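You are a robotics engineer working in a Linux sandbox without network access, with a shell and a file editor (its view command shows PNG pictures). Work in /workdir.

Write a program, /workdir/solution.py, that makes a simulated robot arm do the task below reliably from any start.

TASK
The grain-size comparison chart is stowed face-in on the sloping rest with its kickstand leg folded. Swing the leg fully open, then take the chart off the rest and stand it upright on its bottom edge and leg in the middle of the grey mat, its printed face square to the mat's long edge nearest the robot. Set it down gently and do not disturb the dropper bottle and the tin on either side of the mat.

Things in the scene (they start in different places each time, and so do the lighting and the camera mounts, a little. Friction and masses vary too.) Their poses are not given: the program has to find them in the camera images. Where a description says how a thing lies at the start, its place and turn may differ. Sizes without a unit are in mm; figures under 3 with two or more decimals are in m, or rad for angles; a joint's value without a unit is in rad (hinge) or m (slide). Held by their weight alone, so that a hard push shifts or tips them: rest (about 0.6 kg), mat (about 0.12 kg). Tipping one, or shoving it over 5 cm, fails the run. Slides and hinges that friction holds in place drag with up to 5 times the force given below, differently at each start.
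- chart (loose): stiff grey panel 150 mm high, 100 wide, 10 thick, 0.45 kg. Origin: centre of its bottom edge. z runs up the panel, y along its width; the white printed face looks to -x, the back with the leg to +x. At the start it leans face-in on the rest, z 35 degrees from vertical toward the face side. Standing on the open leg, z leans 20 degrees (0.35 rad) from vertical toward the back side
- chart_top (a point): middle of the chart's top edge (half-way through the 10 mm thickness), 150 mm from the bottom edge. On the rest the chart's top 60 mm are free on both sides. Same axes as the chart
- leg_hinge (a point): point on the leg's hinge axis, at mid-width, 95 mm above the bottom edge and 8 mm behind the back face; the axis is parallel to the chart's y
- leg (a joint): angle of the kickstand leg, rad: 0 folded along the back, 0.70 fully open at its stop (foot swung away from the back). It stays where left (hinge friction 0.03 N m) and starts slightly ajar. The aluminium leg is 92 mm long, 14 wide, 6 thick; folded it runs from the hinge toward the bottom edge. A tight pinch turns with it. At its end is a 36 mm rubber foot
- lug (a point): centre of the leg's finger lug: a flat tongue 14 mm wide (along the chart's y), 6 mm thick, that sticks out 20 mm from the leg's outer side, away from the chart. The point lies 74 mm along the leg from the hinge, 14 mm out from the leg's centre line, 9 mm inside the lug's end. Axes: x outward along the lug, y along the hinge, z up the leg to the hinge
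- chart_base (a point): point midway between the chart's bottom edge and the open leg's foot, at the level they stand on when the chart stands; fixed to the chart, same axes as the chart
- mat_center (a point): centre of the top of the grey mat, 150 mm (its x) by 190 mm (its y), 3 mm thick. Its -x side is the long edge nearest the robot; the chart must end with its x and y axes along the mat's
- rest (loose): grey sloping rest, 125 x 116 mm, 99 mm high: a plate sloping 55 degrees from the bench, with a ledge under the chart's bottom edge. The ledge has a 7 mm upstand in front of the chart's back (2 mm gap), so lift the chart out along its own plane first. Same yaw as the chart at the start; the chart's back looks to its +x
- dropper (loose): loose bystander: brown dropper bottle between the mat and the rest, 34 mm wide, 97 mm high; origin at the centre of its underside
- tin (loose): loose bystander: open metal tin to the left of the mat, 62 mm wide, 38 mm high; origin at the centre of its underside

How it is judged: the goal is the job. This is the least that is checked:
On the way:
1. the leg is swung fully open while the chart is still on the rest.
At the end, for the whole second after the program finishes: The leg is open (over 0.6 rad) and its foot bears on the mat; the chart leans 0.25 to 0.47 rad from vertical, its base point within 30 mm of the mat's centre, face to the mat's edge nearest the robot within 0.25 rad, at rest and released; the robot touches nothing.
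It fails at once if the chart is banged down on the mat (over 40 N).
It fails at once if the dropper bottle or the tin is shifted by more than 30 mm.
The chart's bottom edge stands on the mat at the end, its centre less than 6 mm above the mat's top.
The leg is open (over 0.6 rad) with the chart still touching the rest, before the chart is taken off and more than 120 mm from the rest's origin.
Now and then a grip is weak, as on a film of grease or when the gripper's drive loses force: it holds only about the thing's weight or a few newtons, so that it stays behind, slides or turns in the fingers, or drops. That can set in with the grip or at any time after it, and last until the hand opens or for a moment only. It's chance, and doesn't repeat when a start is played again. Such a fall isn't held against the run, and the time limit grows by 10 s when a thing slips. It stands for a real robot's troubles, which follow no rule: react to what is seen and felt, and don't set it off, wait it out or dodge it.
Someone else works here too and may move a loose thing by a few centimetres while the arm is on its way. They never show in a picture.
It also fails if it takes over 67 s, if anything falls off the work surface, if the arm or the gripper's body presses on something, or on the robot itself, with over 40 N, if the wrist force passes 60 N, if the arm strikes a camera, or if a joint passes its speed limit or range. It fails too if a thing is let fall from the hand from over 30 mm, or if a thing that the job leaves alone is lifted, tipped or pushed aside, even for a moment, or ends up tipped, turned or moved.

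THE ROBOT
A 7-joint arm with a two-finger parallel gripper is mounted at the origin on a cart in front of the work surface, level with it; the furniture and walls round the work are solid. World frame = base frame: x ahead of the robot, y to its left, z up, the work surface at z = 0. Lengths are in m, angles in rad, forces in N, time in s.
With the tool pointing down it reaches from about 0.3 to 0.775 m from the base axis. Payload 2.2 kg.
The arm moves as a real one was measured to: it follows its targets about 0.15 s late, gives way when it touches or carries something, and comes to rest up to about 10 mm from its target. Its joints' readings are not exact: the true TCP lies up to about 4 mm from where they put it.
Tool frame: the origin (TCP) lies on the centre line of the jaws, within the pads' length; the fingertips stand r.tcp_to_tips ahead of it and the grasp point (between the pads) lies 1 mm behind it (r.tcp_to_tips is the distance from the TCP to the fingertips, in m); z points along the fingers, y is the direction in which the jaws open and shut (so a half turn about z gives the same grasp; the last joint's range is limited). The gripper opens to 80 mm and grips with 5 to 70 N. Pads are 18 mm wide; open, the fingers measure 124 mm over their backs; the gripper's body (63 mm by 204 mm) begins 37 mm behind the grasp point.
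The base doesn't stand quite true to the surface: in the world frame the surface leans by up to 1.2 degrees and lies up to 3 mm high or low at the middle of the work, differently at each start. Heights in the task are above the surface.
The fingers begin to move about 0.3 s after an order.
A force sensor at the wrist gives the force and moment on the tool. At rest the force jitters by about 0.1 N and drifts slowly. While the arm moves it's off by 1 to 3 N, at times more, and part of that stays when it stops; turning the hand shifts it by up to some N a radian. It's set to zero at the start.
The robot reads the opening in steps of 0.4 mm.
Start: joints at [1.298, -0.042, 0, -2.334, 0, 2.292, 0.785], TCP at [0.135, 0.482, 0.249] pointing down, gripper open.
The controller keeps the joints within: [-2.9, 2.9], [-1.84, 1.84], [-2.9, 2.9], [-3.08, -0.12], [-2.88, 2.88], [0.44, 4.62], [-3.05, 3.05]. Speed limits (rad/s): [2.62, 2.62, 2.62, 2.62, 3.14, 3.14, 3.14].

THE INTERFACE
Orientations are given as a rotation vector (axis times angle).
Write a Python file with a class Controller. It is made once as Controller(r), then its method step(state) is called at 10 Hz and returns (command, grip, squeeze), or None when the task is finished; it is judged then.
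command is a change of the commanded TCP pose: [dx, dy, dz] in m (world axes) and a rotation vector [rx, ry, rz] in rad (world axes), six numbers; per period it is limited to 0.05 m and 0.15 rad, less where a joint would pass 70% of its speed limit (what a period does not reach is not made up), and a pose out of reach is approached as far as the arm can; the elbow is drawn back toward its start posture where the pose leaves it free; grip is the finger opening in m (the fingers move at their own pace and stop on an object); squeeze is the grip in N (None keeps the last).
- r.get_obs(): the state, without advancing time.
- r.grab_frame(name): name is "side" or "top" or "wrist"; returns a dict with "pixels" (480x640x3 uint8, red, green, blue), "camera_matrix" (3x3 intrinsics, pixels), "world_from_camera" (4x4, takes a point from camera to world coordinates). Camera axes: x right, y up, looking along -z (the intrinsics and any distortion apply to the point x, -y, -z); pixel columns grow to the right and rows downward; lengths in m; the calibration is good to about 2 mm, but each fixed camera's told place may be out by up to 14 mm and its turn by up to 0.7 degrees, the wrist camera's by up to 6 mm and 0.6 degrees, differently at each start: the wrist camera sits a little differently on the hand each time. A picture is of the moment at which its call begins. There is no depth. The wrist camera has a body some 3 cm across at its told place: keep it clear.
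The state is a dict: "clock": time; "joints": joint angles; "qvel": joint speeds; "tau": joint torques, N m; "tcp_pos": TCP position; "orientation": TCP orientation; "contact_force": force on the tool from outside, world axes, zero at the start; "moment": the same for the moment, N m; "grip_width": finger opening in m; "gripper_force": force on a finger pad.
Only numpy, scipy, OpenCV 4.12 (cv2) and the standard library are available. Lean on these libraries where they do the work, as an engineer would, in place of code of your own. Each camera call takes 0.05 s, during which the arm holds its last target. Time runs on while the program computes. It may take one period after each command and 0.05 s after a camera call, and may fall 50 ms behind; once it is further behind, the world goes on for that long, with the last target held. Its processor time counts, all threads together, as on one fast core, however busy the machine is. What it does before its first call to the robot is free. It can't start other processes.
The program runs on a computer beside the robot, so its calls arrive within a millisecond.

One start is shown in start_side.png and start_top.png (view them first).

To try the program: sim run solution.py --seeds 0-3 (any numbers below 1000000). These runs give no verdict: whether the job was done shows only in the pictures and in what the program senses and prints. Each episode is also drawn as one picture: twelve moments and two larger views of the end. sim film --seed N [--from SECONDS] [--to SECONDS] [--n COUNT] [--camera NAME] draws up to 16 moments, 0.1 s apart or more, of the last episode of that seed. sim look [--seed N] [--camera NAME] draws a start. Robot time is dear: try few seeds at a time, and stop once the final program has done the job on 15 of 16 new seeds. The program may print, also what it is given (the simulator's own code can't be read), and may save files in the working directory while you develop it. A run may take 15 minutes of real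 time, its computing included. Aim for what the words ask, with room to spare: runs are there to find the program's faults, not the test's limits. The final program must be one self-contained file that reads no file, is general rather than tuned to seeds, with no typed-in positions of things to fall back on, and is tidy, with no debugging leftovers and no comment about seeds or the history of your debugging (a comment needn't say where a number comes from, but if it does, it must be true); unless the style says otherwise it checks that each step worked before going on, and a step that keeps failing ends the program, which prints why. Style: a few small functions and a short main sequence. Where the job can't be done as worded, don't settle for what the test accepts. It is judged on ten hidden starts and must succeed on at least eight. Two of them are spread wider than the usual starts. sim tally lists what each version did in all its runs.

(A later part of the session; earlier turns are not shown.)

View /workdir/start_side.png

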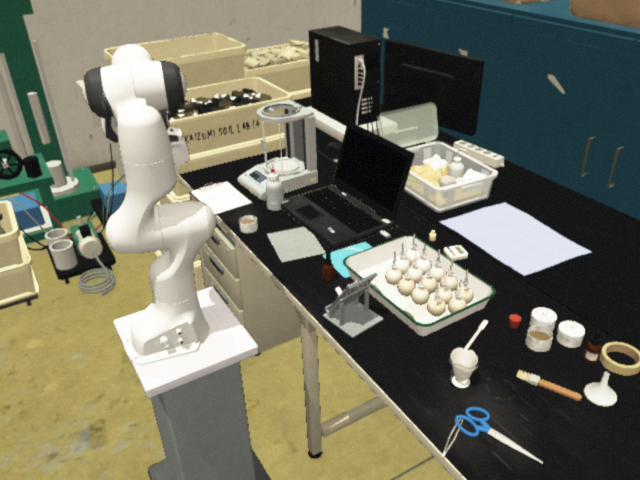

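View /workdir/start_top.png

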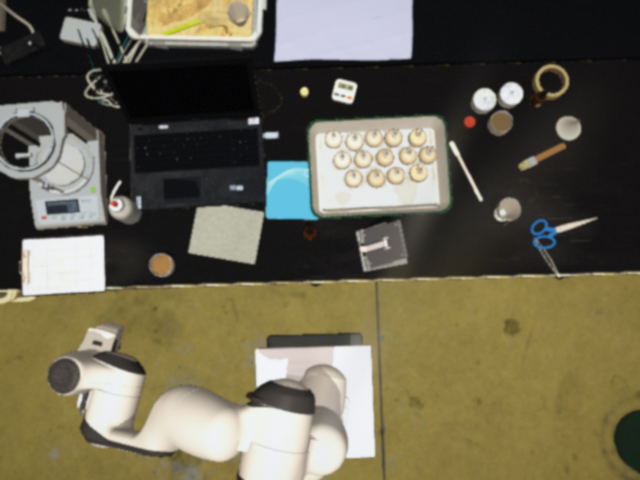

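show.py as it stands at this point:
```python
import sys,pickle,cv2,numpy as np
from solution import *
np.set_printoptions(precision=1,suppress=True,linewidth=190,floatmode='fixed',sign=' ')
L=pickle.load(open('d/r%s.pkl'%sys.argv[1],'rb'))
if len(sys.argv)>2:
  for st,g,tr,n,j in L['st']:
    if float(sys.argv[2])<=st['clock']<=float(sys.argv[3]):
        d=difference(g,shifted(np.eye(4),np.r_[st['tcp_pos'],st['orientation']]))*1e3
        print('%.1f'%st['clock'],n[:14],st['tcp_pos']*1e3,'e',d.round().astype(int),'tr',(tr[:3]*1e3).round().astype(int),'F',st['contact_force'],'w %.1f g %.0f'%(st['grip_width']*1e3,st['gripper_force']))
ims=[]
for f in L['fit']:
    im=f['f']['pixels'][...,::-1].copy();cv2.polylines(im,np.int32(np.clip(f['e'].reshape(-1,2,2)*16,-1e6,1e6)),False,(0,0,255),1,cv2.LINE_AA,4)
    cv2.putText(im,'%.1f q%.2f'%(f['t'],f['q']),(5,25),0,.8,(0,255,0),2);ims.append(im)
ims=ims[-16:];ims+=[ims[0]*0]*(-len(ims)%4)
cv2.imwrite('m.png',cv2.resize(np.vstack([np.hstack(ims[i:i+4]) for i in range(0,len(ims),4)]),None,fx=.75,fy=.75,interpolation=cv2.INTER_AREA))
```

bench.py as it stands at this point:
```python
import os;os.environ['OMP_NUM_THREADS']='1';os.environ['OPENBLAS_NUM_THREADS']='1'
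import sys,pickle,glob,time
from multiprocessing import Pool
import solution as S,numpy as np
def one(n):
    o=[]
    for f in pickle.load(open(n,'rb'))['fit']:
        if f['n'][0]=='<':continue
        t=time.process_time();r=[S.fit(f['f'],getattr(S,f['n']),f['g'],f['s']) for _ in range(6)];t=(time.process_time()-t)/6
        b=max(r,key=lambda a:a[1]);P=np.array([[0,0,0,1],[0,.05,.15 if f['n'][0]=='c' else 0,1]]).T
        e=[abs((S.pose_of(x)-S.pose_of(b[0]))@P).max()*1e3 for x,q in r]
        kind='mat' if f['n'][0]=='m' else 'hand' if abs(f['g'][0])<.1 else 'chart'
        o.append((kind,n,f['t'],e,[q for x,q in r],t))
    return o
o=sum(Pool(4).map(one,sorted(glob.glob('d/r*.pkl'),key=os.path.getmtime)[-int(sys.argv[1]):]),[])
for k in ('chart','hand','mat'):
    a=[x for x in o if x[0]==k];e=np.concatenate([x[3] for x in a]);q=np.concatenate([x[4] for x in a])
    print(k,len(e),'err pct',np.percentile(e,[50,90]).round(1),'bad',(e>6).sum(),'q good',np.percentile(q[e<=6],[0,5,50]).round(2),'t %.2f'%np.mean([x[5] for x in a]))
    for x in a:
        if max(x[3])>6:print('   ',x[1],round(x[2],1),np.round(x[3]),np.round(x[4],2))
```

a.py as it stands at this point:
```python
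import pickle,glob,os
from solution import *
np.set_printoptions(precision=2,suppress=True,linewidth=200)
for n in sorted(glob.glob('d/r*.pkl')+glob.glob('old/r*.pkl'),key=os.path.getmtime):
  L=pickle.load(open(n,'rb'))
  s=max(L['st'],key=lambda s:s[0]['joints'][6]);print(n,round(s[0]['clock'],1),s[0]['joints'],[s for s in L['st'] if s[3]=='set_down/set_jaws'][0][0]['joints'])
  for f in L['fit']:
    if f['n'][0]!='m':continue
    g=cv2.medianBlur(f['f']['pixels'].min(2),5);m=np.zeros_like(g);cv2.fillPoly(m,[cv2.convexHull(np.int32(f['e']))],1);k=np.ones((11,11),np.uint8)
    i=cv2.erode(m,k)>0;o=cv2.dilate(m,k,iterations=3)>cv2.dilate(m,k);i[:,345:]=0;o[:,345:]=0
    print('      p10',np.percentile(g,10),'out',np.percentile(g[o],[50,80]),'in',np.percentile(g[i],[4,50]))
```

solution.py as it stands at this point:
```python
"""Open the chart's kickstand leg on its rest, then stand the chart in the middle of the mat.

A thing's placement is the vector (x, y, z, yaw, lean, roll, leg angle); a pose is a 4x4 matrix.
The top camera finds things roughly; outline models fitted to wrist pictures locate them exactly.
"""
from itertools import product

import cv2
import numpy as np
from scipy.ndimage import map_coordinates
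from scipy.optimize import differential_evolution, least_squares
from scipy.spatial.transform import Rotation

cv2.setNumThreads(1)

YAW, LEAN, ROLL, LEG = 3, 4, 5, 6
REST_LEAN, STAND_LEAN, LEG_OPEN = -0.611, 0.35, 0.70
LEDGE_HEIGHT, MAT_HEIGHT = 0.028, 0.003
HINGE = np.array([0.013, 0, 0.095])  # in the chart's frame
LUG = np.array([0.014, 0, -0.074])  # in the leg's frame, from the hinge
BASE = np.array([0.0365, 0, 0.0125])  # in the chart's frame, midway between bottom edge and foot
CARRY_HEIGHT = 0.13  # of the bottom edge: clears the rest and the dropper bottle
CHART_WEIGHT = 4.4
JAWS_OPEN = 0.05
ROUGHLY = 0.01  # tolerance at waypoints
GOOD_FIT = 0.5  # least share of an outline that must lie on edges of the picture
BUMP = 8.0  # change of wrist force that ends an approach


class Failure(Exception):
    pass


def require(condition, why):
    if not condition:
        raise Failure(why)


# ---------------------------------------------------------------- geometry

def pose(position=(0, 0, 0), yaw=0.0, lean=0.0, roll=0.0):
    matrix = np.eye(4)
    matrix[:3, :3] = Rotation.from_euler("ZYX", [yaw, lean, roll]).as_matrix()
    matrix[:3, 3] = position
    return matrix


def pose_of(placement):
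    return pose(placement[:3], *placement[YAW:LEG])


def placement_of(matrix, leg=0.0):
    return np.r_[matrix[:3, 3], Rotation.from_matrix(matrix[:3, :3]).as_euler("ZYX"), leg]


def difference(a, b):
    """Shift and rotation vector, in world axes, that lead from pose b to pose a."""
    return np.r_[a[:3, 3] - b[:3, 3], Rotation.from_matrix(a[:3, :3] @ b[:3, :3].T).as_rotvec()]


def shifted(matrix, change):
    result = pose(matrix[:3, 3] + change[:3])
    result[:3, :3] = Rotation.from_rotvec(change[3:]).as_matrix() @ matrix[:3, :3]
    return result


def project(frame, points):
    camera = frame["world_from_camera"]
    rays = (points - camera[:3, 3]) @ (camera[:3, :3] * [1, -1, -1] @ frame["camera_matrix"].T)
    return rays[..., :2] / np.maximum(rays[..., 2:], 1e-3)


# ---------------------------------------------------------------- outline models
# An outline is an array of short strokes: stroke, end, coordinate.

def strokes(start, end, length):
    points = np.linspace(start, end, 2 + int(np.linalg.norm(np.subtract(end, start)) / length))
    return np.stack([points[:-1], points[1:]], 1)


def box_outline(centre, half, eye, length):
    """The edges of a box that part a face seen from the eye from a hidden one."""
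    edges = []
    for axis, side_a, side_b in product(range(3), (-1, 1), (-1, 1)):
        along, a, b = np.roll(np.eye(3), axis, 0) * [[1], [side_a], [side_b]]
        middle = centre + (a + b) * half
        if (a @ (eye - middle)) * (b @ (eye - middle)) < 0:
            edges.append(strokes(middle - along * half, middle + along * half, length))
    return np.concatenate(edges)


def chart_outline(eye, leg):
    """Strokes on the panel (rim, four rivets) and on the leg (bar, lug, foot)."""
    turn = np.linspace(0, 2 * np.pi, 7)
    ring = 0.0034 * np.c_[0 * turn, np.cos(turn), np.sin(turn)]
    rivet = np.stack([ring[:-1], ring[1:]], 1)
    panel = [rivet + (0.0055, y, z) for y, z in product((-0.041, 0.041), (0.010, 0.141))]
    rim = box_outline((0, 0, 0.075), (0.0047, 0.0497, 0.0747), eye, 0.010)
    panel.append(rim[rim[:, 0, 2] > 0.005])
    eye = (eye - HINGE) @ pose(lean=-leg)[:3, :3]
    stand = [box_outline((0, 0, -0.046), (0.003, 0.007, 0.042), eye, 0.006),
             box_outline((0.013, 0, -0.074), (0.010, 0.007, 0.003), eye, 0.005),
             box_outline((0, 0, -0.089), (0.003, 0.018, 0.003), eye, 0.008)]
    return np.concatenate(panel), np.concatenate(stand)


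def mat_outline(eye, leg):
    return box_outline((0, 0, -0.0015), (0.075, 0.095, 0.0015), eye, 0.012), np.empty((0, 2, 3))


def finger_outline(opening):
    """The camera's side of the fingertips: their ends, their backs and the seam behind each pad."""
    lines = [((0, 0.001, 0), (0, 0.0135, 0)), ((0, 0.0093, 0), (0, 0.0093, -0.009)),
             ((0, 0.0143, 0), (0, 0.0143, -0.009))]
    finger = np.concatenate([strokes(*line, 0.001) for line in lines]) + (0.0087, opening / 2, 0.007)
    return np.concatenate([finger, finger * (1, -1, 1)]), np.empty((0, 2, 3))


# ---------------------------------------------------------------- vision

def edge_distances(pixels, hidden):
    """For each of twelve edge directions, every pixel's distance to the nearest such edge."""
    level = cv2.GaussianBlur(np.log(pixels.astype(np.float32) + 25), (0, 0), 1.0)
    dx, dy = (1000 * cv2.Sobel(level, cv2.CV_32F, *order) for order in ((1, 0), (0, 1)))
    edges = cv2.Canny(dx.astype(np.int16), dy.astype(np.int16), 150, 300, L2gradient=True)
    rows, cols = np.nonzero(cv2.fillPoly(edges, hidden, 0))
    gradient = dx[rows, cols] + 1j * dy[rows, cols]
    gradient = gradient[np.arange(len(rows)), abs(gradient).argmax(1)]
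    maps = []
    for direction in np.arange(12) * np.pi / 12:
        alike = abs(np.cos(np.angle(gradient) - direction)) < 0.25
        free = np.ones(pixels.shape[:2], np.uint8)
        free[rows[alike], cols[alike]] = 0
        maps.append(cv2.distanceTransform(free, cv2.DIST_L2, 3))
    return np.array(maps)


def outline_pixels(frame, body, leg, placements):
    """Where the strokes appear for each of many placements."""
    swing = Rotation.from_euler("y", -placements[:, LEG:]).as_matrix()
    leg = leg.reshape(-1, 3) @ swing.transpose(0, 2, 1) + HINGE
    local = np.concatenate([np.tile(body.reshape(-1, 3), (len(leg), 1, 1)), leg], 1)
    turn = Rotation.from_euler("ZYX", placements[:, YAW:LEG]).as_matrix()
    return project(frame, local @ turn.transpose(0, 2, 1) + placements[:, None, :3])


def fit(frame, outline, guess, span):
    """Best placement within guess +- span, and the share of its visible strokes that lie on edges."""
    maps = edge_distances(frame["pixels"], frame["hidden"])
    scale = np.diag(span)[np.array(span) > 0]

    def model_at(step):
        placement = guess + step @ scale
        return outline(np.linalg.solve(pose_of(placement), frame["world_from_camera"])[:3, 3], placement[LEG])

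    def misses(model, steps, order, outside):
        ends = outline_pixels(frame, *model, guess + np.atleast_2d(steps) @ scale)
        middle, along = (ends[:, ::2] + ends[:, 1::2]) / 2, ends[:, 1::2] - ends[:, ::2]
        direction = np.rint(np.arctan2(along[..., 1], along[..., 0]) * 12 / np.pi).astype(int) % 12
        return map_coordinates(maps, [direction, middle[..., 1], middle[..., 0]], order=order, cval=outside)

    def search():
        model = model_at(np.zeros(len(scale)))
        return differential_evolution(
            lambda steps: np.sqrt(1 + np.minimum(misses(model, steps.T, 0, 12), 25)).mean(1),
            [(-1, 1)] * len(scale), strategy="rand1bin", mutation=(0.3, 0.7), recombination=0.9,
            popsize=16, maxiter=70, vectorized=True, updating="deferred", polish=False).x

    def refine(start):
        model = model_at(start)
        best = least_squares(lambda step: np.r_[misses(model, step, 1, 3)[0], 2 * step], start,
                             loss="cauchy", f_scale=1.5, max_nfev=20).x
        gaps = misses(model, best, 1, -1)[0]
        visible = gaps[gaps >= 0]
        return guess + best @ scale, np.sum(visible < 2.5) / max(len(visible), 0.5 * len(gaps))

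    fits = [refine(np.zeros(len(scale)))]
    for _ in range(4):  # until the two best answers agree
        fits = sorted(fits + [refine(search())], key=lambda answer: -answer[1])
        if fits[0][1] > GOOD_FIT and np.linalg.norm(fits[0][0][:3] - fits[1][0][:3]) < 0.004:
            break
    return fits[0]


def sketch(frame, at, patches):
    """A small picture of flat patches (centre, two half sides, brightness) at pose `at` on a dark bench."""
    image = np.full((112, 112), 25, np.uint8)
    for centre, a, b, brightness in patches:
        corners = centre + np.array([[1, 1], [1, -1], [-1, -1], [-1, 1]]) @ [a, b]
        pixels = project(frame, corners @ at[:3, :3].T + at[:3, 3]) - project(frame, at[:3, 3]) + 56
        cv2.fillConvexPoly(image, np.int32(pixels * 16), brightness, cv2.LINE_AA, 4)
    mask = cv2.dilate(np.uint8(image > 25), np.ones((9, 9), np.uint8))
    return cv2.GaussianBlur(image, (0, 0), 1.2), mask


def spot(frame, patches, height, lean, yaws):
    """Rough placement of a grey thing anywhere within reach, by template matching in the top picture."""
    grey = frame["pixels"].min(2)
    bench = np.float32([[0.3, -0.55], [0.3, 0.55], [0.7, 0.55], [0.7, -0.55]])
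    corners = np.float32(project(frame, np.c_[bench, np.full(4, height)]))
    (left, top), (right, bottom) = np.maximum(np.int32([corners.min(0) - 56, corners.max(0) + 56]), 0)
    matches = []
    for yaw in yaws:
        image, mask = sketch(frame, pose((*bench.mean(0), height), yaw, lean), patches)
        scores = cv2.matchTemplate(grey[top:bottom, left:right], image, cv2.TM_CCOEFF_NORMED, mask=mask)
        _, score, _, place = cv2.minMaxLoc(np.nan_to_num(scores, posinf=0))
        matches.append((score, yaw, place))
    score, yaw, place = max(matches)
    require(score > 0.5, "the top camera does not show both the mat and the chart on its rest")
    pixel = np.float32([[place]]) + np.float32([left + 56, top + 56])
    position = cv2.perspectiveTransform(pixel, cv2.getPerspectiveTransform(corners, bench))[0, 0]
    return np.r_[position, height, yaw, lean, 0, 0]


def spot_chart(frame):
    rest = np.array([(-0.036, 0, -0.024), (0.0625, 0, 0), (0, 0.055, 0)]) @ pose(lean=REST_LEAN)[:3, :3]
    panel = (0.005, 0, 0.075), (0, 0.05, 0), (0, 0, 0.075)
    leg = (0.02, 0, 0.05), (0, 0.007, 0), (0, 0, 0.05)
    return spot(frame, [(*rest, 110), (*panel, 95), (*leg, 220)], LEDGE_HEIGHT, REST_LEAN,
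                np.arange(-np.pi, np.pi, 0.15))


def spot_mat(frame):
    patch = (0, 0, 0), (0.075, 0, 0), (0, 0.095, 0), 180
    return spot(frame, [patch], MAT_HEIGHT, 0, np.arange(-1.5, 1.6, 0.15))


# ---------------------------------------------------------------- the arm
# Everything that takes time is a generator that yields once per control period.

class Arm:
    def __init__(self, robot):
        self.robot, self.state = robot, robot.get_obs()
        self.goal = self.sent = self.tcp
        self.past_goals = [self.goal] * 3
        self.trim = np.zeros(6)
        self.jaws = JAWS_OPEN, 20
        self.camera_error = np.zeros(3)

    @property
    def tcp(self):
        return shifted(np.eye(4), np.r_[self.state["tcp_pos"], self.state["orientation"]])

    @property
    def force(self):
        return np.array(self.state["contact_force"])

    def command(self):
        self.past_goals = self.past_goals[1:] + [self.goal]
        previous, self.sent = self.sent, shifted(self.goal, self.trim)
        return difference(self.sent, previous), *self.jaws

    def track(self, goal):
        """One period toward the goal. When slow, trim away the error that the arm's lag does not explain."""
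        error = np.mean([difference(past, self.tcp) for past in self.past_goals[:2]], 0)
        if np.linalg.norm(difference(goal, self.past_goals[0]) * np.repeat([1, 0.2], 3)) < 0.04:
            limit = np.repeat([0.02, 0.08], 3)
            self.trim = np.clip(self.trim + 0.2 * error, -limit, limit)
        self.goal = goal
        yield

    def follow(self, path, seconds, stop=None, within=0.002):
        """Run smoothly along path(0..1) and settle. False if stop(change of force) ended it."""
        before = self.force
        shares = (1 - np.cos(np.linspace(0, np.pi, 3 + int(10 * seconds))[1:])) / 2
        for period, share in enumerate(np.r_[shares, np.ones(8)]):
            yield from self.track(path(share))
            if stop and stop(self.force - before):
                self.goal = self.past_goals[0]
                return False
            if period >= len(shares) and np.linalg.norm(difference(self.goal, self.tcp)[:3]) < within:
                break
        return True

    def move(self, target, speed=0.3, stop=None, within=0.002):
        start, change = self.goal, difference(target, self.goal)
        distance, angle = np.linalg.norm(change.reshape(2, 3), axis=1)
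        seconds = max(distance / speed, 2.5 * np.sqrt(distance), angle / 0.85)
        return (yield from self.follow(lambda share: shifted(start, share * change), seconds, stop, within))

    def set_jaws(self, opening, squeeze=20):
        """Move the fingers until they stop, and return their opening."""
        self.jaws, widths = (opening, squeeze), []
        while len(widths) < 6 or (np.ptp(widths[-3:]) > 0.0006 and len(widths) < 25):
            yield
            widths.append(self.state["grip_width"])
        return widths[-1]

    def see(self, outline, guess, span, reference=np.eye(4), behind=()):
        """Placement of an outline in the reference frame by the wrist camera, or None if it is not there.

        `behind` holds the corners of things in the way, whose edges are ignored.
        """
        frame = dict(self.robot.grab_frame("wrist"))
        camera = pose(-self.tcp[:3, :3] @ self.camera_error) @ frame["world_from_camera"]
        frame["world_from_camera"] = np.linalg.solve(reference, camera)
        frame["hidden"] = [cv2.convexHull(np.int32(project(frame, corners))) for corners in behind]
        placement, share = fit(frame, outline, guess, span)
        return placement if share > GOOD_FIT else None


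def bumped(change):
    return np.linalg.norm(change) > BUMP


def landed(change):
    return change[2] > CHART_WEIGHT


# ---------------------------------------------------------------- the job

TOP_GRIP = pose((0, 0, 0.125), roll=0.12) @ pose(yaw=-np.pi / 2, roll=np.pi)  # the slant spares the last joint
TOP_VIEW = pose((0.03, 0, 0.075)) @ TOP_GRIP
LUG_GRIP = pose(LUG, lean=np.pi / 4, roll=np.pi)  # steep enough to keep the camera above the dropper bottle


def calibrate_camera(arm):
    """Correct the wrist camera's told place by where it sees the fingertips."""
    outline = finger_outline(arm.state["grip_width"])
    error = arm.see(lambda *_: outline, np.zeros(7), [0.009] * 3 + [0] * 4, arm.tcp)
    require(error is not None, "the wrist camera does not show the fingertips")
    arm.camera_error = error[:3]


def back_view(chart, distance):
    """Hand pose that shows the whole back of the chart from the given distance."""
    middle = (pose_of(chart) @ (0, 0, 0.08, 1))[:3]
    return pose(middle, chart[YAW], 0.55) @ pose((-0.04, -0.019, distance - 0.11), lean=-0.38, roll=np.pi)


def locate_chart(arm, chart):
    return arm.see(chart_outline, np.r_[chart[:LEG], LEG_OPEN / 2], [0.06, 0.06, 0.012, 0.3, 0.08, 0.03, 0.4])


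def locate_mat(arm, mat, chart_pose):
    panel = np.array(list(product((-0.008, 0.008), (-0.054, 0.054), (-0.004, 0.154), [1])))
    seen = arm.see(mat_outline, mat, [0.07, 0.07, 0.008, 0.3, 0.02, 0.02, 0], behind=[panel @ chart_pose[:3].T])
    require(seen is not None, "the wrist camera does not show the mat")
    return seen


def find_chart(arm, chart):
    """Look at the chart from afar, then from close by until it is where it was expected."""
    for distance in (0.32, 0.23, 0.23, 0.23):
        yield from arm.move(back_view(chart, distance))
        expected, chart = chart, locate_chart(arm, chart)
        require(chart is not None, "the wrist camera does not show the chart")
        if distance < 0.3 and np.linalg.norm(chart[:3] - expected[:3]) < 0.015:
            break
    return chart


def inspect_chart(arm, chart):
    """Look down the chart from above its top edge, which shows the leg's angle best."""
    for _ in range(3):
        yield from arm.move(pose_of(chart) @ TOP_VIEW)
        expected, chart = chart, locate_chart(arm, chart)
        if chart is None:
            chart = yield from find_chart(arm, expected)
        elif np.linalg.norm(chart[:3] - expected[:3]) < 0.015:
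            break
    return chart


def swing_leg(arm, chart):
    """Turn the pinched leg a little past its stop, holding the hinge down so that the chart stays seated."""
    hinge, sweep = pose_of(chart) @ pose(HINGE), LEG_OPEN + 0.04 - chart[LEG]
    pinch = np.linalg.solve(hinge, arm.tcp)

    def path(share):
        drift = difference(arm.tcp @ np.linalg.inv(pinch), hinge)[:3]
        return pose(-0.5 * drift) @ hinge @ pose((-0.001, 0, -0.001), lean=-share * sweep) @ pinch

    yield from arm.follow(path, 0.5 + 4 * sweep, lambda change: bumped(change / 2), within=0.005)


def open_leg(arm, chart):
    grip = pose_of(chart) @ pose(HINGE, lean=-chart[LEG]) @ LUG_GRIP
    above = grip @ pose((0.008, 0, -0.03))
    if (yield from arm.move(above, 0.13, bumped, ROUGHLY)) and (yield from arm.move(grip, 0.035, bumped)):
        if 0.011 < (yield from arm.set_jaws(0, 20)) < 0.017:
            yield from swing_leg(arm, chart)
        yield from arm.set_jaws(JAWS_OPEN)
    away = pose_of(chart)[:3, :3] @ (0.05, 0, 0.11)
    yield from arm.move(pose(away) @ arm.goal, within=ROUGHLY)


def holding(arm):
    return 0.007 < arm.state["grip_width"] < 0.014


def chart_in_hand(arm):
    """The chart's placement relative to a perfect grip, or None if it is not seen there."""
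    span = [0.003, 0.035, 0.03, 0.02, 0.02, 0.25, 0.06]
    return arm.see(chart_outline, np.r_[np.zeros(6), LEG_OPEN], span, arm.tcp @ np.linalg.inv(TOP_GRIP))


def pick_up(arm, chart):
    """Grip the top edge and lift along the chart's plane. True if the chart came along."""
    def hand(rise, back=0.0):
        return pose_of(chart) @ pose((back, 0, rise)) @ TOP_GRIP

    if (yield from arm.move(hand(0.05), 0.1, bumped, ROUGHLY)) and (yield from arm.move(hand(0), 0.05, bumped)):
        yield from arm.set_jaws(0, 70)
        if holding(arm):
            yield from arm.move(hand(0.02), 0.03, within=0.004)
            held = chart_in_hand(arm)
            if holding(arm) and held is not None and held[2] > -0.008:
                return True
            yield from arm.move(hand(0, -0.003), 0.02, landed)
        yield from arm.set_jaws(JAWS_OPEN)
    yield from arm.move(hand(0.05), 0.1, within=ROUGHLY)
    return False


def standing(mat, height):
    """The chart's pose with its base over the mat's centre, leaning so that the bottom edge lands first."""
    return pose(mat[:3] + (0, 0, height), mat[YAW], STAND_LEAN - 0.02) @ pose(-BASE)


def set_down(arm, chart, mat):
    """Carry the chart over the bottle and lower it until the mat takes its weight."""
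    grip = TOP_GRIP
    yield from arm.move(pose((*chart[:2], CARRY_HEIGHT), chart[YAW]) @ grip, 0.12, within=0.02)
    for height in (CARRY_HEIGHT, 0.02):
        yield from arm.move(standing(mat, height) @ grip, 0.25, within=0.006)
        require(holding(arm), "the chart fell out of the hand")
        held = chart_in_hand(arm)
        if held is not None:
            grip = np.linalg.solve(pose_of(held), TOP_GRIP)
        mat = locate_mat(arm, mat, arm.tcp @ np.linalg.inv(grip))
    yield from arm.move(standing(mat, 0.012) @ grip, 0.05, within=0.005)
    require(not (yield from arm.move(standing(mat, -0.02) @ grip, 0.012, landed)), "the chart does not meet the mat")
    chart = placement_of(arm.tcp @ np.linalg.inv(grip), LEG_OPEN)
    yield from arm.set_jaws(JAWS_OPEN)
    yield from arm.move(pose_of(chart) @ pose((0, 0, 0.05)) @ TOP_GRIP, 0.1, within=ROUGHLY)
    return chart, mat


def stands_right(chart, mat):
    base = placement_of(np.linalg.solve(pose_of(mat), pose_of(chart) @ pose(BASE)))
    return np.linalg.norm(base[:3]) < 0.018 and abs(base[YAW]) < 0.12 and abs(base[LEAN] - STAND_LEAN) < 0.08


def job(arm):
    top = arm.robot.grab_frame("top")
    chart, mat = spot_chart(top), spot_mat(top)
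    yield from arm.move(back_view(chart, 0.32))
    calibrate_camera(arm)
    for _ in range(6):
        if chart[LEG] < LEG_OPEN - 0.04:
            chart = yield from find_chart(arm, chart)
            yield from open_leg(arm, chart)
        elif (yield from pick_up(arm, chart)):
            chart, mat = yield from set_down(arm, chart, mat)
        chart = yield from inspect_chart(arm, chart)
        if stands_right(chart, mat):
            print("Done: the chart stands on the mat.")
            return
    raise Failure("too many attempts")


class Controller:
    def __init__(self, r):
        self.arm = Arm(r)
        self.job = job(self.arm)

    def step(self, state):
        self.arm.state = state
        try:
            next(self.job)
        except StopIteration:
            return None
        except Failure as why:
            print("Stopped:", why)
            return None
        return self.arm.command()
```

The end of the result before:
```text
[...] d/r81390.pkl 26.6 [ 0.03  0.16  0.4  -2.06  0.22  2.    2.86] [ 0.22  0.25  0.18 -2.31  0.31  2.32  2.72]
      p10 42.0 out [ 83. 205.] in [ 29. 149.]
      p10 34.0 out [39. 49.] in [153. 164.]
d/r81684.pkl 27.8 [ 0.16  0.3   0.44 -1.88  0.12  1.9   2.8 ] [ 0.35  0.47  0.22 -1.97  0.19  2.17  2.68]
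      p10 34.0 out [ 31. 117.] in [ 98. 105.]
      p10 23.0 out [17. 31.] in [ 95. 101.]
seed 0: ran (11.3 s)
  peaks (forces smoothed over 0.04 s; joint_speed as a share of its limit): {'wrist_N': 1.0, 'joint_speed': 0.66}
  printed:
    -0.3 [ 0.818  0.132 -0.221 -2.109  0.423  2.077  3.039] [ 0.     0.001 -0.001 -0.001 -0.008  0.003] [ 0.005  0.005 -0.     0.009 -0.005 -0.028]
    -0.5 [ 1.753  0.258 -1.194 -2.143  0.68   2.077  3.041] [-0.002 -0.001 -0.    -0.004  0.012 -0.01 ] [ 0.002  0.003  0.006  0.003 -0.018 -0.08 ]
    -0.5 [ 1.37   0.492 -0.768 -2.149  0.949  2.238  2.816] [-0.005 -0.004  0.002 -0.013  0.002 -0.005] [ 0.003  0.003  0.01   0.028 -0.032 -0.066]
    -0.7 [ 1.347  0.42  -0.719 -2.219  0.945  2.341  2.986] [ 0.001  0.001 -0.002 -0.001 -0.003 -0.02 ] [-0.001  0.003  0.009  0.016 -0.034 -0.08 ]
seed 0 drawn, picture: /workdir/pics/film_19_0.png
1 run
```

```bash
cd /workdir; python3 show.py 81684; python3 - <<'E'
s=open('solution.py').read()
def rep(a,b):
    global s
    assert s.count(a)==1,a
    s=s.replace(a,b)
def between(a,b,new):
    global s
    i=s.index(a);j=s.index(b,i);s=s[:i]+new+s[j:]
rep('frame["pixels"], frame["hidden"])','frame["pixels"], frame.get("hidden", []))')
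rep('''def sketch(''','''def locate(frame, outline, guess, span):
    placement, share = fit(frame, outline, guess, span)
    return placement if share > GOOD_FIT else None


def mat_only(frame, chart_pose):
    """The frame reduced to its largest patch that is grey and brighter than the bench, less the chart."""
    panel = np.array(list(product((-0.008, 0.006), (-0.052, 0.052), (-0.003, 0.153), [1])))
    hidden = [cv2.convexHull(np.int32(project(frame, panel @ chart_pose[:3].T)))]
    pixels = cv2.medianBlur(frame["pixels"], 5)
    low, high = pixels.min(2), pixels.max(2)
    grey = np.uint8((low > 2.2 * np.percentile(low, 10)) & (low > 0.68 * high))
    solid = cv2.morphologyEx(cv2.fillPoly(grey.copy(), hidden, 0), cv2.MORPH_OPEN, np.ones((15, 15)))
    _, labels = cv2.connectedComponents(solid)
    largest = np.uint8(labels == 1 + np.bincount(labels.ravel(), minlength=2)[1:].argmax())
    patch = 255 * grey * cv2.dilate(largest, np.ones((13, 13)))
    return dict(frame, pixels=cv2.cvtColor(patch, cv2.COLOR_GRAY2RGB), hidden=hidden)


def sketch(''')
between("    def see(","def bumped",'''    def picture(self, reference=np.eye(4)):
        """A wrist frame, with the camera's corrected pose given in the reference frame."""
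        frame = self.robot.grab_frame("wrist")
        camera = pose(-self.tcp[:3, :3] @ self.camera_error) @ frame["world_from_camera"]
        return dict(frame, world_from_camera=np.linalg.solve(reference, camera))


''')
rep("arm.see(lambda *_: outline, np.zeros(7), [0.009] * 3 + [0] * 4, arm.tcp)","locate(arm.picture(arm.tcp), lambda *_: outline, np.zeros(7), [0.01] * 3 + [0] * 4)")
between("def locate_chart","def find_chart",'''def locate_chart(arm, chart):
    span = [0.06, 0.06, 0.012, 0.3, 0.08, 0.03, 0.4]
    return locate(arm.picture(), chart_outline, np.r_[chart[:LEG], LEG_OPEN / 2], span)


def locate_mat(arm, mat, chart_pose):
    span = [0.07, 0.07, 0.008, 0.3, 0.02, 0.02, 0]
    mat = locate(mat_only(arm.picture(), chart_pose), mat_outline, mat, span)
    require(mat is not None, "the wrist camera does not show the mat")
    return mat


''')
rep("arm.see(chart_outline, np.r_[np.zeros(6), LEG_OPEN], span, arm.tcp @ np.linalg.inv(TOP_GRIP))","locate(arm.picture(arm.tcp @ np.linalg.inv(TOP_GRIP)), chart_outline, np.r_[np.zeros(6), LEG_OPEN], span)")
rep("roll=0.12","roll=0.18")
rep("(-0.001, 0, -0.001)","(0, 0, -0.001)")
open('solution.py','w').write(s)
E
cat > b2.py <<'E'
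import os;os.environ['OMP_NUM_THREADS']='1'
import pickle,glob
from solution import *
np.set_printoptions(precision=3,suppress=True,linewidth=200)
OLD=pose((0, 0, 0.125), roll=0.12) @ pose(yaw=-np.pi / 2, roll=np.pi)
for n in sorted(glob.glob('d/r*.pkl')+glob.glob('old/r*.pkl'),key=os.path.getmtime):
  L=pickle.load(open(n,'rb'))
  for f in L['fit']:
    if f['n'][0]!='m':h=f['x'];continue
    st=[s[0] for s in L['st'] if s[0]['clock']==f['t']][0];T=shifted(np.eye(4),np.r_[st['tcp_pos'],st['orientation']])
    g=mat_only(f['f'],T@np.linalg.inv(OLD)@pose_of(h));r=[fit(g,mat_outline,f['g'],f['s']) for _ in range(4)]
    print(n,r[0][0][:4],'spread',np.ptp([x[:4] for x,q in r],0),np.round([q for x,q in r],2))
E
python3 b2.py
```

View /workdir/m.png

```text
old/r45077.pkl [0.447 0.214 0.007 0.316] spread [0.    0.001 0.001 0.003] [0.83 0.83 0.81 0.83]
old/r45077.pkl [0.447 0.213 0.006 0.308] spread [0. 0. 0. 0.] [0.64 0.64 0.64 0.64]
old/r29291.pkl [0.44  0.237 0.004 0.288] spread [0.    0.    0.    0.001] [0.88 0.88 0.88 0.88]
old/r29291.pkl [0.44  0.237 0.003 0.286] spread [0. 0. 0. 0.] [0.67 0.67 0.67 0.67]
old/r37850.pkl [ 0.428  0.274 -0.001 -0.077] spread [0.    0.    0.001 0.004] [0.59 0.59 0.59 0.59]
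old/r37850.pkl [ 0.428  0.278 -0.001 -0.081] spread [0.    0.003 0.001 0.001] [0.64 0.63 0.63 0.63]
old/r42285.pkl [ 0.443  0.202  0.001 -0.242] spread [0.    0.    0.    0.001] [0.87 0.87 0.87 0.87]
old/r42285.pkl [ 0.443  0.201  0.001 -0.241] spread [0. 0. 0. 0.] [0.63 0.63 0.63 0.63]
old/r43927.pkl [0.434 0.276 0.006 0.043] spread [0.    0.001 0.001 0.003] [0.57 0.57 0.57 0.6 ]
old/r43927.pkl [0.452 0.272 0.002 0.03 ] spread [0.    0.    0.    0.001] [0.62 0.62 0.62 0.62]
old/r69688.pkl [ 0.433  0.14   0.005 -0.224] spread [0. 0. 0. 0.] [0.9 0.9 0.9 0.9]
old/r69688.pkl [ 0.433  0.139  0.004 -0.224] spread [0. 0. 0. 0.] [0.61 0.61 0.61 0.61]
old/r69688.pkl [ 0.433  0.139  0.004 -0.224] spread [0. 0. 0. 0.] [0.61 0.61 0.61 0.61]
old/r69688.pkl [ 0.433  0.139  0.004 -0.224] spread [0. 0. 0. 0.] [0.61 0.61 0.61 0.61]
old/r73031.pkl [ 0.449  0.213  0.006 -0.311] spread [0. 0. 0. 0.] [0.9 0.9 0.9 0.9]
old/r73031.pkl [ 0.449  0.212  0.005 -0.312] spread [0. 0. 0. 0.] [0.61 0.61 0.61 0.61]
d/r36821.pkl [0.456 0.227 0.005 0.058] spread [0. 0. 0. 0.] [0.88 0.88 0.88 0.88]
d/r36821.pkl [0.455 0.228 0.005 0.05 ] spread [0. 0. 0. 0.] [0.59 0.59 0.59 0.59]
d/r39562.pkl [ 0.433  0.254  0.006 -0.108] spread [0.    0.002 0.001 0.001] [0.6 0.6 0.6 0.6]
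d/r39562.pkl [ 0.432  0.252  0.007 -0.11 ] spread [0. 0. 0. 0.] [0.61 0.61 0.61 0.61]
d/r51192.pkl [ 0.434  0.151  0.001 -0.17 ] spread [0.    0.    0.    0.001] [0.93 0.93 0.93 0.93]
d/r51192.pkl [ 0.444  0.167 -0.001 -0.173] spread [0.    0.002 0.001 0.003] [0.6 0.6 0.6 0.6]
d/r51571.pkl [ 0.429  0.287  0.    -0.063] spread [0.    0.004 0.003 0.001] [0.55 0.52 0.56 0.55]
d/r51571.pkl [ 0.41   0.271  0.006 -0.064] spread [0.    0.003 0.002 0.002] [0.58 0.58 0.56 0.59]
d/r68256.pkl [ 0.438  0.238  0.001 -0.351] spread [0.    0.    0.001 0.001] [0.82 0.82 0.82 0.82]
d/r68256.pkl [ 0.438  0.238  0.001 -0.35 ] spread [0. 0. 0. 0.] [0.61 0.61 0.61 0.61]
d/r73092.pkl [ 0.429  0.343 -0.002 -0.091] spread [0.    0.    0.    0.002] [0.94 0.94 0.94 0.94]
d/r73092.pkl [ 0.43   0.344 -0.004 -0.092] spread [0.001 0.003 0.001 0.003] [0.6  0.6  0.59 0.6 ]
d/r81390.pkl [ 0.426  0.221  0.004 -0.151] spread [0. 0. 0. 0.] [0.65 0.65 0.65 0.65]
d/r81390.pkl [ 0.427  0.22   0.005 -0.145] spread [0.    0.001 0.001 0.003] [0.57 0.57 0.57 0.57]
d/r81684.pkl [ 0.455  0.328 -0.     0.129] spread [0.    0.001 0.    0.002] [0.85 0.85 0.85 0.85]
d/r81684.pkl [ 0.455  0.328 -0.     0.127] spread [0. 0. 0. 0.] [0.6 0.6 0.6 0.6]
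```

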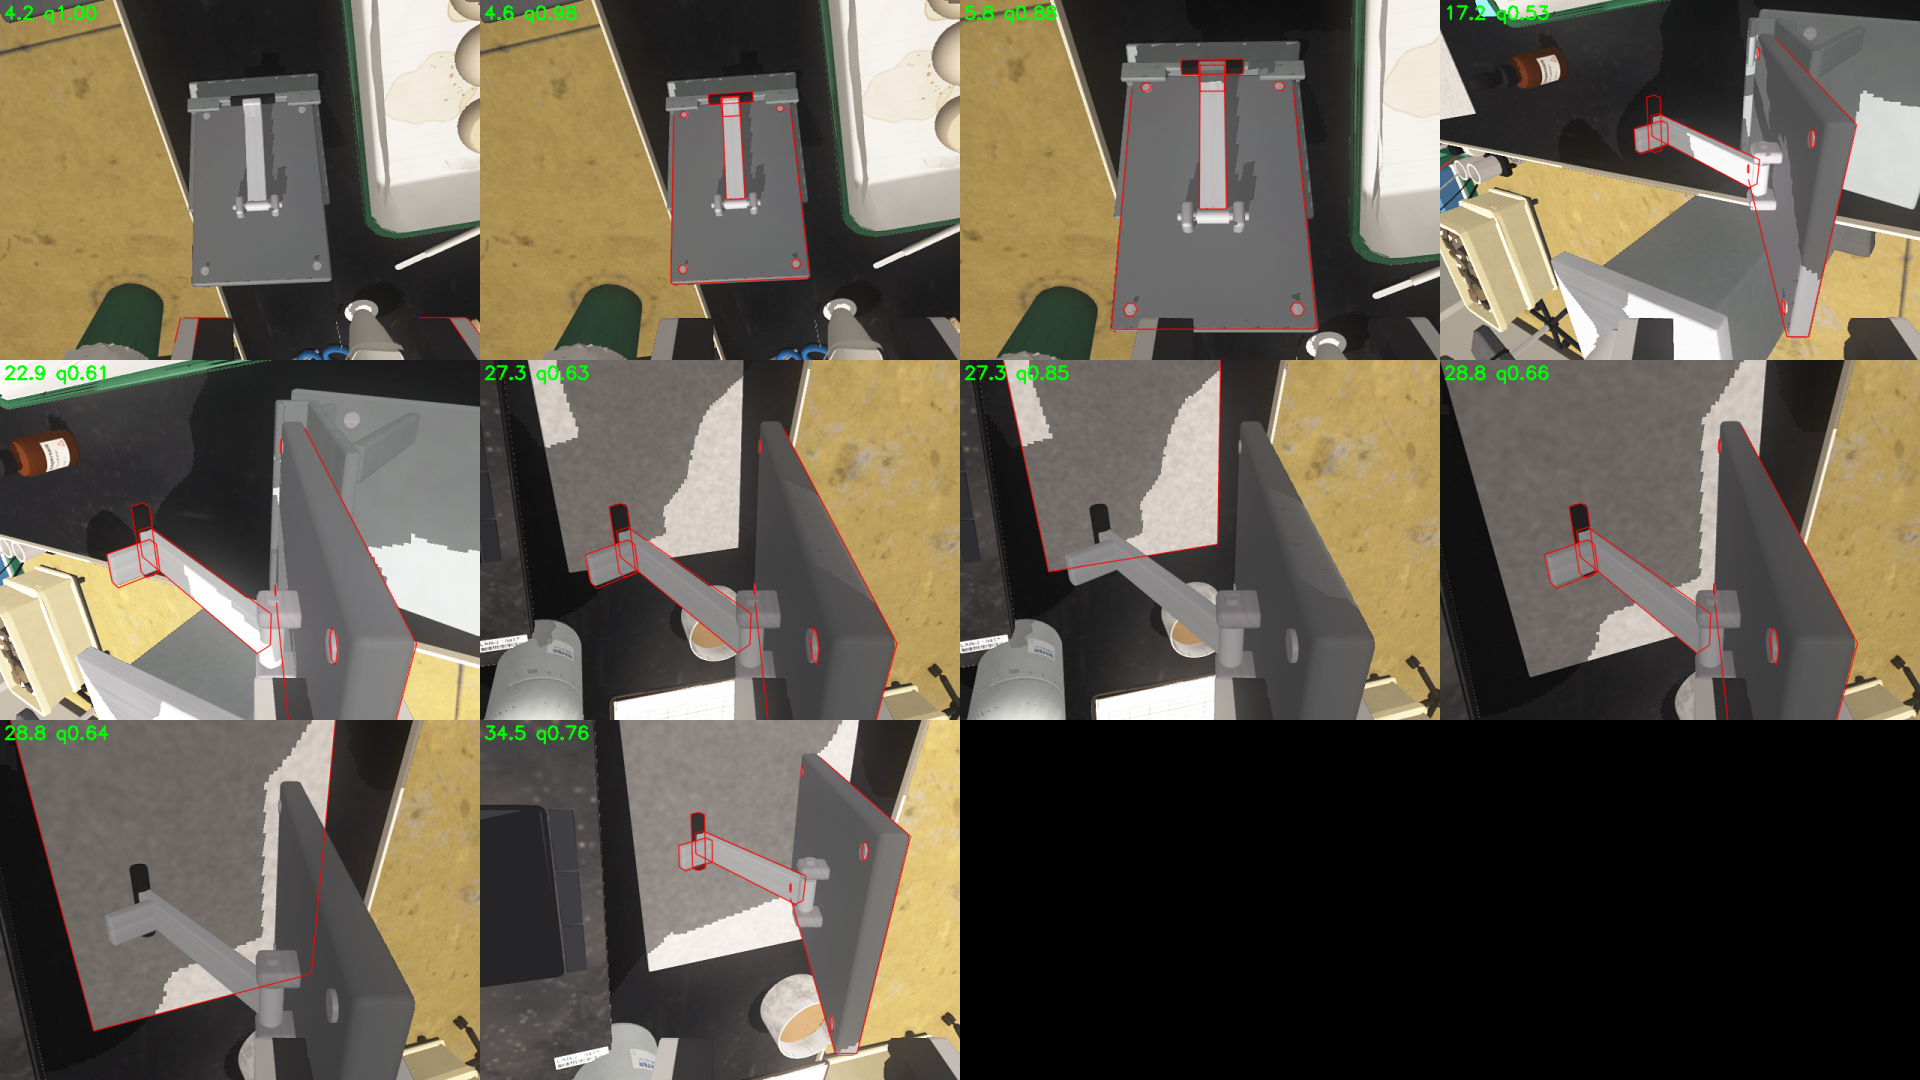

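```bash
cd /workdir; python3 - <<'E'
s=open('solution.py').read()
def rep(a,b):
    global s
    assert s.count(a)==1,a
    s=s.replace(a,b)
def between(a,b,new):
    global s
    i=s.index(a);j=s.index(b,i);s=s[:i]+new+s[j:]
rep('''def locate(frame, outline, guess, span):
    placement, share = fit(frame, outline, guess, span)
    return placement if share > GOOD_FIT else None''','''def locate(frame, outline, guess, span, least=GOOD_FIT):
    """The fitted placement, or None if the picture does not bear it out."""
    placement, share = fit(frame, outline, guess, span)
    return placement if share > least else None''')
rep("mat_outline, mat, span)","mat_outline, mat, span, least=0.35)")
rep("KEEP" if 0 else "def bumped(change):\n    return np.linalg.norm(change) > BUMP\n","def bumped(change):\n    return np.linalg.norm(change) > BUMP\n\n\ndef jammed(change):\n    return np.linalg.norm(change) > 2 * BUMP\n")
rep("lambda change: bumped(change / 2)","jammed")
between("def inspect_chart","def swing_leg",'''def inspect_chart(arm, expected):
    """Look down the chart from above its top edge, which shows the leg best; check any surprise from behind."""
    yield from arm.move(pose_of(expected) @ TOP_VIEW)
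    chart = locate_chart(arm, expected)
    if chart is None or np.linalg.norm(chart[:3] - expected[:3]) > 0.015:
        chart = yield from find_chart(arm, expected)
        yield from arm.move(pose_of(chart) @ TOP_VIEW)
    return chart


''')
between("def pick_up","class Controller",'''def pick_up(arm, chart):
    """Grip the top edge and lift along the chart's plane. True if the chart came along, else let go."""
    def hand(rise, back=0.0):
        return pose_of(chart) @ pose((back, 0, rise)) @ TOP_GRIP

    if (yield from arm.move(hand(0.05), 0.1, bumped, ROUGHLY)) and (yield from arm.move(hand(0), 0.05, bumped)):
        empty = arm.force[2]
        yield from arm.set_jaws(0, 70)
        if holding(arm):
            yield from arm.move(hand(0.02), 0.03, within=0.004)
            held = chart_in_hand(arm)
            came = empty - arm.force[2] > 0.7 * CHART_WEIGHT if held is None else held[2] > -0.007
            if came and holding(arm):
                return True
            print("The chart slipped in the fingers; gripping again.")
            yield from arm.move(hand(0, -0.003), 0.02, landed)
        yield from arm.set_jaws(JAWS_OPEN)
    yield from arm.move(hand(0.05), 0.1, within=ROUGHLY)
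    return False


def standing(mat, height, turn=0.0):
    """The chart's pose with its base over the mat's centre, leaning so that the bottom edge lands first."""
    return pose(mat[:3] + (0, 0, height), mat[YAW] + turn, STAND_LEAN - 0.02) @ pose(-BASE)


def fallen(arm, chart, grip):
    """Where the chart stands if it landed upright below the hand, or its old place if that is below."""
    print("The chart fell out of the hand.")
    x, y, _, yaw = placement_of(arm.tcp @ np.linalg.inv(grip))[:LEAN]
    if np.linalg.norm(chart[:2] - (x, y)) < 0.04:
        return chart
    return np.array([x, y, MAT_HEIGHT, yaw, STAND_LEAN, 0, LEG_OPEN])


def carry(arm, chart, mat):
    """Take the chart over the bottle and lower it until the mat bears it. Returns where both are then."""
    def lost(_):
        return not holding(arm)

    grip = TOP_GRIP
    yield from arm.move(pose((*chart[:2], CARRY_HEIGHT), chart[YAW]) @ grip, 0.12, lost, 2 * ROUGHLY)
    for height, turn in ((CARRY_HEIGHT, 0.15), (0.02, 0)):  # finishing the turn late spares the last joint
        if not (yield from arm.move(standing(mat, height, turn) @ grip, 0.25, lost, 0.006)):
            return fallen(arm, chart, grip), mat
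        held = chart_in_hand(arm)
        if held is not None:
            grip = np.linalg.solve(pose_of(held), TOP_GRIP)
        mat = locate_mat(arm, mat, arm.tcp @ np.linalg.inv(grip))
    if (yield from arm.move(standing(mat, 0.012) @ grip, 0.05, bumped, 0.005)):
        missed = yield from arm.move(standing(mat, -0.02) @ grip, 0.012, landed)
        require(not (missed and holding(arm)), "the chart does not meet the mat")
    return placement_of(standing(mat, 0), LEG_OPEN), mat


def let_go(arm):
    yield from arm.set_jaws(JAWS_OPEN)
    yield from arm.move(arm.goal @ pose((0, 0, -0.055)), 0.1, within=ROUGHLY)


def stands_right(chart, mat):
    base = placement_of(np.linalg.solve(pose_of(mat), pose_of(chart) @ pose(BASE)))
    return np.linalg.norm(base[:3]) < 0.016 and abs(base[YAW]) < 0.1 and abs(base[LEAN] - STAND_LEAN) < 0.08


def job(arm):
    top = arm.robot.grab_frame("top")
    chart, mat = spot_chart(top), spot_mat(top)
    yield from arm.move(back_view(chart, 0.32))
    calibrate_camera(arm)

    for _ in range(3):
        chart = yield from find_chart(arm, chart)
        yield from open_leg(arm, chart)
        chart = yield from inspect_chart(arm, chart)
        if chart[LEG] > LEG_OPEN - 0.04:
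            break
    else:
        raise Failure("the leg does not open")

    for _ in range(4):
        if (yield from pick_up(arm, chart)):
            chart, mat = yield from carry(arm, chart, mat)
            yield from let_go(arm)
        chart = yield from inspect_chart(arm, chart)
        require(chart[LEG] > LEG_OPEN - 0.1, "the leg has folded again")
        if chart[LEAN] > 0 and np.linalg.norm(chart[:2] - mat[:2]) < 0.1:
            mat = locate_mat(arm, mat, pose_of(chart))
            if stands_right(chart, mat):
                print("Done: the chart stands on the mat.")
                return
    raise Failure("the chart could not be stood in the middle of the mat")


''')
rep("    for _ in range(6):" if 0 else "GOOD_FIT = 0.5 ","GOOD_FIT = 0.5 ")
open('solution.py','w').write(s)
E
cat > fA.py <<'E'
# weak first top grip, and first lug approach aimed 25 mm wrong (as if the rest had been moved)
_sj=Arm.set_jaws;N=[0,0]
def set_jaws(s,o,q=20):
    if q==70:
        N[0]+=1
        if N[0]==1:
            yield from _sj(s,0.0104,5);return s.state['grip_width']
    return (yield from _sj(s,o,q))
Arm.set_jaws=set_jaws
_ol=open_leg
def open_leg(arm,c):
    N[1]+=1
    yield from _ol(arm,c+np.r_[0.005,-.025,0,0,0,0,0]*(N[1]==1))
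E
cat > fB.py <<'E'
# drop on the way down, from about 60 mm
_cmd=Arm.command;N=[0]
def command(s):
    c=_cmd(s)
    if s.jaws[1]==70 and s.tcp[1,3]>.05 and (s.tcp[2,3]<.245 and s.goal[2,3]<.23) and N[0]<5:
        N[0]+=1;return c[0],.013,5
    return c
Arm.command=command
E
cat > fC.py <<'E'
# first top grasp aimed wrong; first set-down 25 mm off
_pu=pick_up;N=[0,0]
def pick_up(arm,c):
    N[0]+=1
    return (yield from _pu(arm,c+np.r_[0.018,.012,0,0,0,0,0]*(N[0]==1)))
_lm=locate_mat
def locate_mat(*a):
    N[1]+=1
    return _lm(*a)+np.r_[0.015,-.02,0,0,0,0,0]*(N[1]==2)
E
i=15; for f in A B C; do cat solution.py hook.py f$f.py > dev$f.py; sim run dev$f.py --seeds $i; i=$((i+1)); done
```

```text
seed 15: ran (59.5 s, 6.3 s of it while the program computed)
  peaks (forces smoothed over 0.04 s; joint_speed as a share of its limit): {'wrist_N': 6.23, 'joint_speed': 0.42}
  printed:
    spot [ 0.43  -0.296  1.208]
    spot [0.471 0.24  0.15 ]
      4.3 fit <lamb [ 2.  -4.9 -5.5] [0. 0. 0. 0.] q 0.98
      4.8 fit chart [ 429.6 -297.7   20. ] [ 1.299 -0.632  0.017  0.168] q 0.97
      6.0 fit chart [ 430.7 -297.6   18.9] [ 1.301 -0.635  0.014  0.184] q 0.95
     16.8 fit chart [ 439.7 -295.1   28.8] [ 1.287 -0.74   0.043  0.741] q 0.59
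     21.6 fit chart [  3.8  -1.  -11.6] [-0.01  -0.025 -0.002  0.699] q 0.73
    The chart slipped in the fingers; gripping again.
     23.6 stopped [-0.921 -0.021  4.51 ] [ 0.419 -0.378  0.122]
     26.4 fit chart [ 443.8 -300.3   32.3] [ 1.301 -0.731  0.006  0.693] q 0.74
     31.3 fit chart [-0.3 -1.3  1. ] [ 0.005  0.003 -0.     0.698] q 0.72
     35.5 fit chart [ 0.7  0.2 -1.7] [-0.015 -0.006 -0.01   0.71 ] q 0.69
     35.5 fit mat_o [476.7 231.8   3.5] [0.204 0.005 0.025 0.   ] q 0.76
     37.0 fit chart [ 0.7 -1.3  0.9] [ 0.002 -0.003  0.002  0.695] q 0.70
     37.0 fit mat_o [511.1 230.9  10.1] [ 0.197 -0.005  0.03   0.   ] q 0.55
     39.7 stopped [-1.457 -1.638 -0.776] [0.513 0.233 0.131]
     42.4 fit chart [473.7 228.3   3. ] [0.176 0.222 0.027 0.657] q 0.76
     42.4 fit mat_o [476.3 231.6   3.1] [ 0.203 -0.001  0.026  0.   ] q 0.47
     47.9 fit chart [ 0.8 -0.5 -0.6] [-0.005 -0.008 -0.006  0.564] q 0.67
     50.0 fit chart [ 0.8 -0.2 -0.1] [-0.014 -0.     0.001  0.562] q 0.68
     50.0 fit mat_o [476.5 232.7   3.3] [ 0.201 -0.001  0.026  0.   ] q 0.74
     51.8 fit chart [ 1.4  2.  -4.3] [-0.038 -0.02  -0.026  0.574] q 0.62
     51.8 fit mat_o [513.  232.7   8.1] [0.214 0.001 0.04  0.   ] q 0.55
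     54.9 stopped [-0.268 -1.671 -0.646] [0.517 0.228 0.133]
     57.6 fit chart [482.  223.7   2.7] [0.29  0.164 0.023 0.561] q 0.76
    Stopped: the leg has folded again
    log 40725
seed 15 drawn, picture: /workdir/pics/film_20_15.png
1 run
seed 16: stopped at 67.00 s: out of time (67.0 s, 7.02 s of it while the program computed)
  peaks (forces smoothed over 0.04 s; joint_speed as a share of its limit): {'wrist_N': 42.47, 'joint_speed': 0.55}; upsets: ['mat was moved 20 mm at 25.0 s']
  printed:
    spot [ 0.406 -0.204  1.358]
    spot [ 0.459  0.211 -0.15 ]
      3.9 fit <lamb [-2.3 -0.8 -5.4] [0. 0. 0. 0.] q 0.95
      4.4 fit chart [ 414.8 -185.1   30.1] [ 1.374 -0.61  -0.016  0.16 ] q 0.99
      5.9 fit chart [ 414.4 -184.5   30.4] [ 1.361 -0.616 -0.006  0.153] q 0.92
     17.0 fit chart [ 411.  -182.8   30.2] [ 1.373 -0.602 -0.002  0.7  ] q 0.75
     22.1 fit chart [-0.2  0.3 -1.2] [-0.012 -0.001 -0.005  0.696] q 0.67
     25.7 fit chart [-0.2 -0.3 -0.4] [-0.003 -0.002 -0.004  0.701] q 0.65
     25.7 fit mat_o [485.7 232.7  -7.7] [-0.088  0.    -0.006  0.   ] q 0.61
     27.5 stopped [-1.92  -0.621 27.174] [0.487 0.231 0.157]
    The chart fell out of the hand.
     31.1 fit chart [449.3 226.7   3.8] [-0.125  0.352 -0.003  0.706] q 0.73
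     31.1 fit mat_o [474.7 232.6  -7.4] [ 0.03   0.01  -0.012  0.   ] q 0.42
     36.8 fit chart [ 0.6  1.5 -1. ] [-0.012 -0.007 -0.008  0.709] q 0.67
     39.0 fit chart [0.1 0.4 0.7] [ 0.001  0.001 -0.001  0.704] q 0.72
     39.0 fit mat_o [482.  236.2 -14.7] [-0.085  0.012 -0.01   0.   ] q 0.63
     40.7 fit chart [ 0.8  0.5 -0.6] [ 0.001 -0.011 -0.009  0.705] q 0.66
     40.7 fit mat_o [480.8 238.4  -6.6] [ 0.017  0.02  -0.051  0.   ] q 0.49
     42.8 stopped [-0.087  3.055 -0.249] [0.483 0.238 0.122]
     45.7 fit chart [440.1 238.3   4.3] [ 0.009  0.348 -0.003  0.695] q 0.68
     45.7 fit mat_o [473.1 238.5 -12.3] [ 0.034  0.028 -0.037  0.   ] q 0.46
     50.9 fit chart [ 0.4  1.3 -1.1] [-0.013 -0.004 -0.003  0.708] q 0.65
     53.2 fit chart [ 0.1 -0.2  1.2] [0.004 0.002 0.005 0.695] q 0.71
     53.2 fit mat_o [480.6 240.8 -20.2] [-0.077  0.022 -0.04   0.   ] q 0.66
     55.0 fit chart [-0.1  0.2 -0. ] [ 0.    -0.001 -0.005  0.7  ] q 0.67
     55.0 fit mat_o [481.9 243.1  -9. ] [ 0.007  0.043 -0.083  0.   ] q 0.53
     56.9 stopped [-0.837  2.886  4.066] [0.483 0.244 0.122]
     59.5 fit chart [440.4 244.4   4.7] [-0.004  0.355  0.001  0.702] q 0.69
     59.5 fit mat_o [472.3 246.1 -17.5] [ 0.037  0.048 -0.082  0.   ] q 0.49
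     64.7 fit chart [0.2 0.5 0.2] [0.001 0.001 0.003 0.704] q 0.63
    log 15739
seed 16 drawn, picture: /workdir/pics/film_21_16.png
1 run
seed 17: ran (49.83 s, 4.68 s of it while the program computed)
  peaks (forces smoothed over 0.04 s; joint_speed as a share of its limit): {'wrist_N': 6.89, 'joint_speed': 0.49}
  printed:
    spot [ 0.4   -0.257  1.508]
    spot [ 0.415  0.255 -0.   ]
      4.2 fit <lamb [ 4.1 -0.8 -5.4] [0. 0. 0. 0.] q 0.97
      4.6 fit chart [ 420.  -260.1   22.9] [ 1.51  -0.636 -0.025  0.119] q 0.96
      6.8 fit chart [ 419.1 -259.4   23.4] [ 1.493 -0.647 -0.01   0.124] q 0.90
     17.9 fit chart [ 418.2 -258.1   24.2] [ 1.473 -0.644 -0.006  0.703] q 0.75
     23.2 fit chart [-2.4 14.7  8.3] [ 0.007  0.012 -0.033  0.685] q 0.64
     27.4 fit chart [-2.5 17.1  7.1] [-0.009  0.019 -0.012  0.699] q 0.69
     27.4 fit mat_o [431.3 242.9   7.9] [-0.067 -0.001  0.014  0.   ] q 0.97
     29.1 fit chart [-2.8 17.8  7. ] [-0.01   0.023 -0.003  0.703] q 0.64
     29.1 fit mat_o [431.9 243.6   7.7] [-0.068 -0.002  0.015  0.   ] q 0.59
     31.9 stopped [-0.089 -1.766  0.614] [0.446 0.205 0.119]
     34.6 fit chart [408.5 224.9   9. ] [-0.044  0.343  0.018  0.687] q 0.71
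     34.6 fit mat_o [431.5 244.    8. ] [-0.066 -0.001  0.015  0.   ] q 0.60
     39.6 fit chart [-0.1  1.9 -1.2] [-0.008 -0.001 -0.002  0.701] q 0.65
     41.8 fit chart [ 0.4  1.5 -0.8] [-0.006 -0.004 -0.003  0.694] q 0.68
     41.8 fit mat_o [431.7 243.4   8.2] [-0.068 -0.001  0.018  0.   ] q 0.68
     43.3 fit chart [-0.1  1.  -0.3] [-0.    -0.    -0.002  0.699] q 0.67
     43.3 fit mat_o [431.7 242.6   7.9] [-0.067 -0.003  0.029  0.   ] q 0.60
     45.5 stopped [ 0.364 -1.866 -1.368] [0.432 0.241 0.128]
     48.1 fit chart [390.7 246.3   9.8] [-0.052  0.351  0.023  0.695] q 0.73
     48.1 fit mat_o [431.5 242.9   8.1] [-0.07  -0.001  0.03   0.   ] q 0.64
    Done: the chart stands on the mat.
    log 56852
seed 17 drawn, picture: /workdir/pics/film_22_17.png
1 run
```

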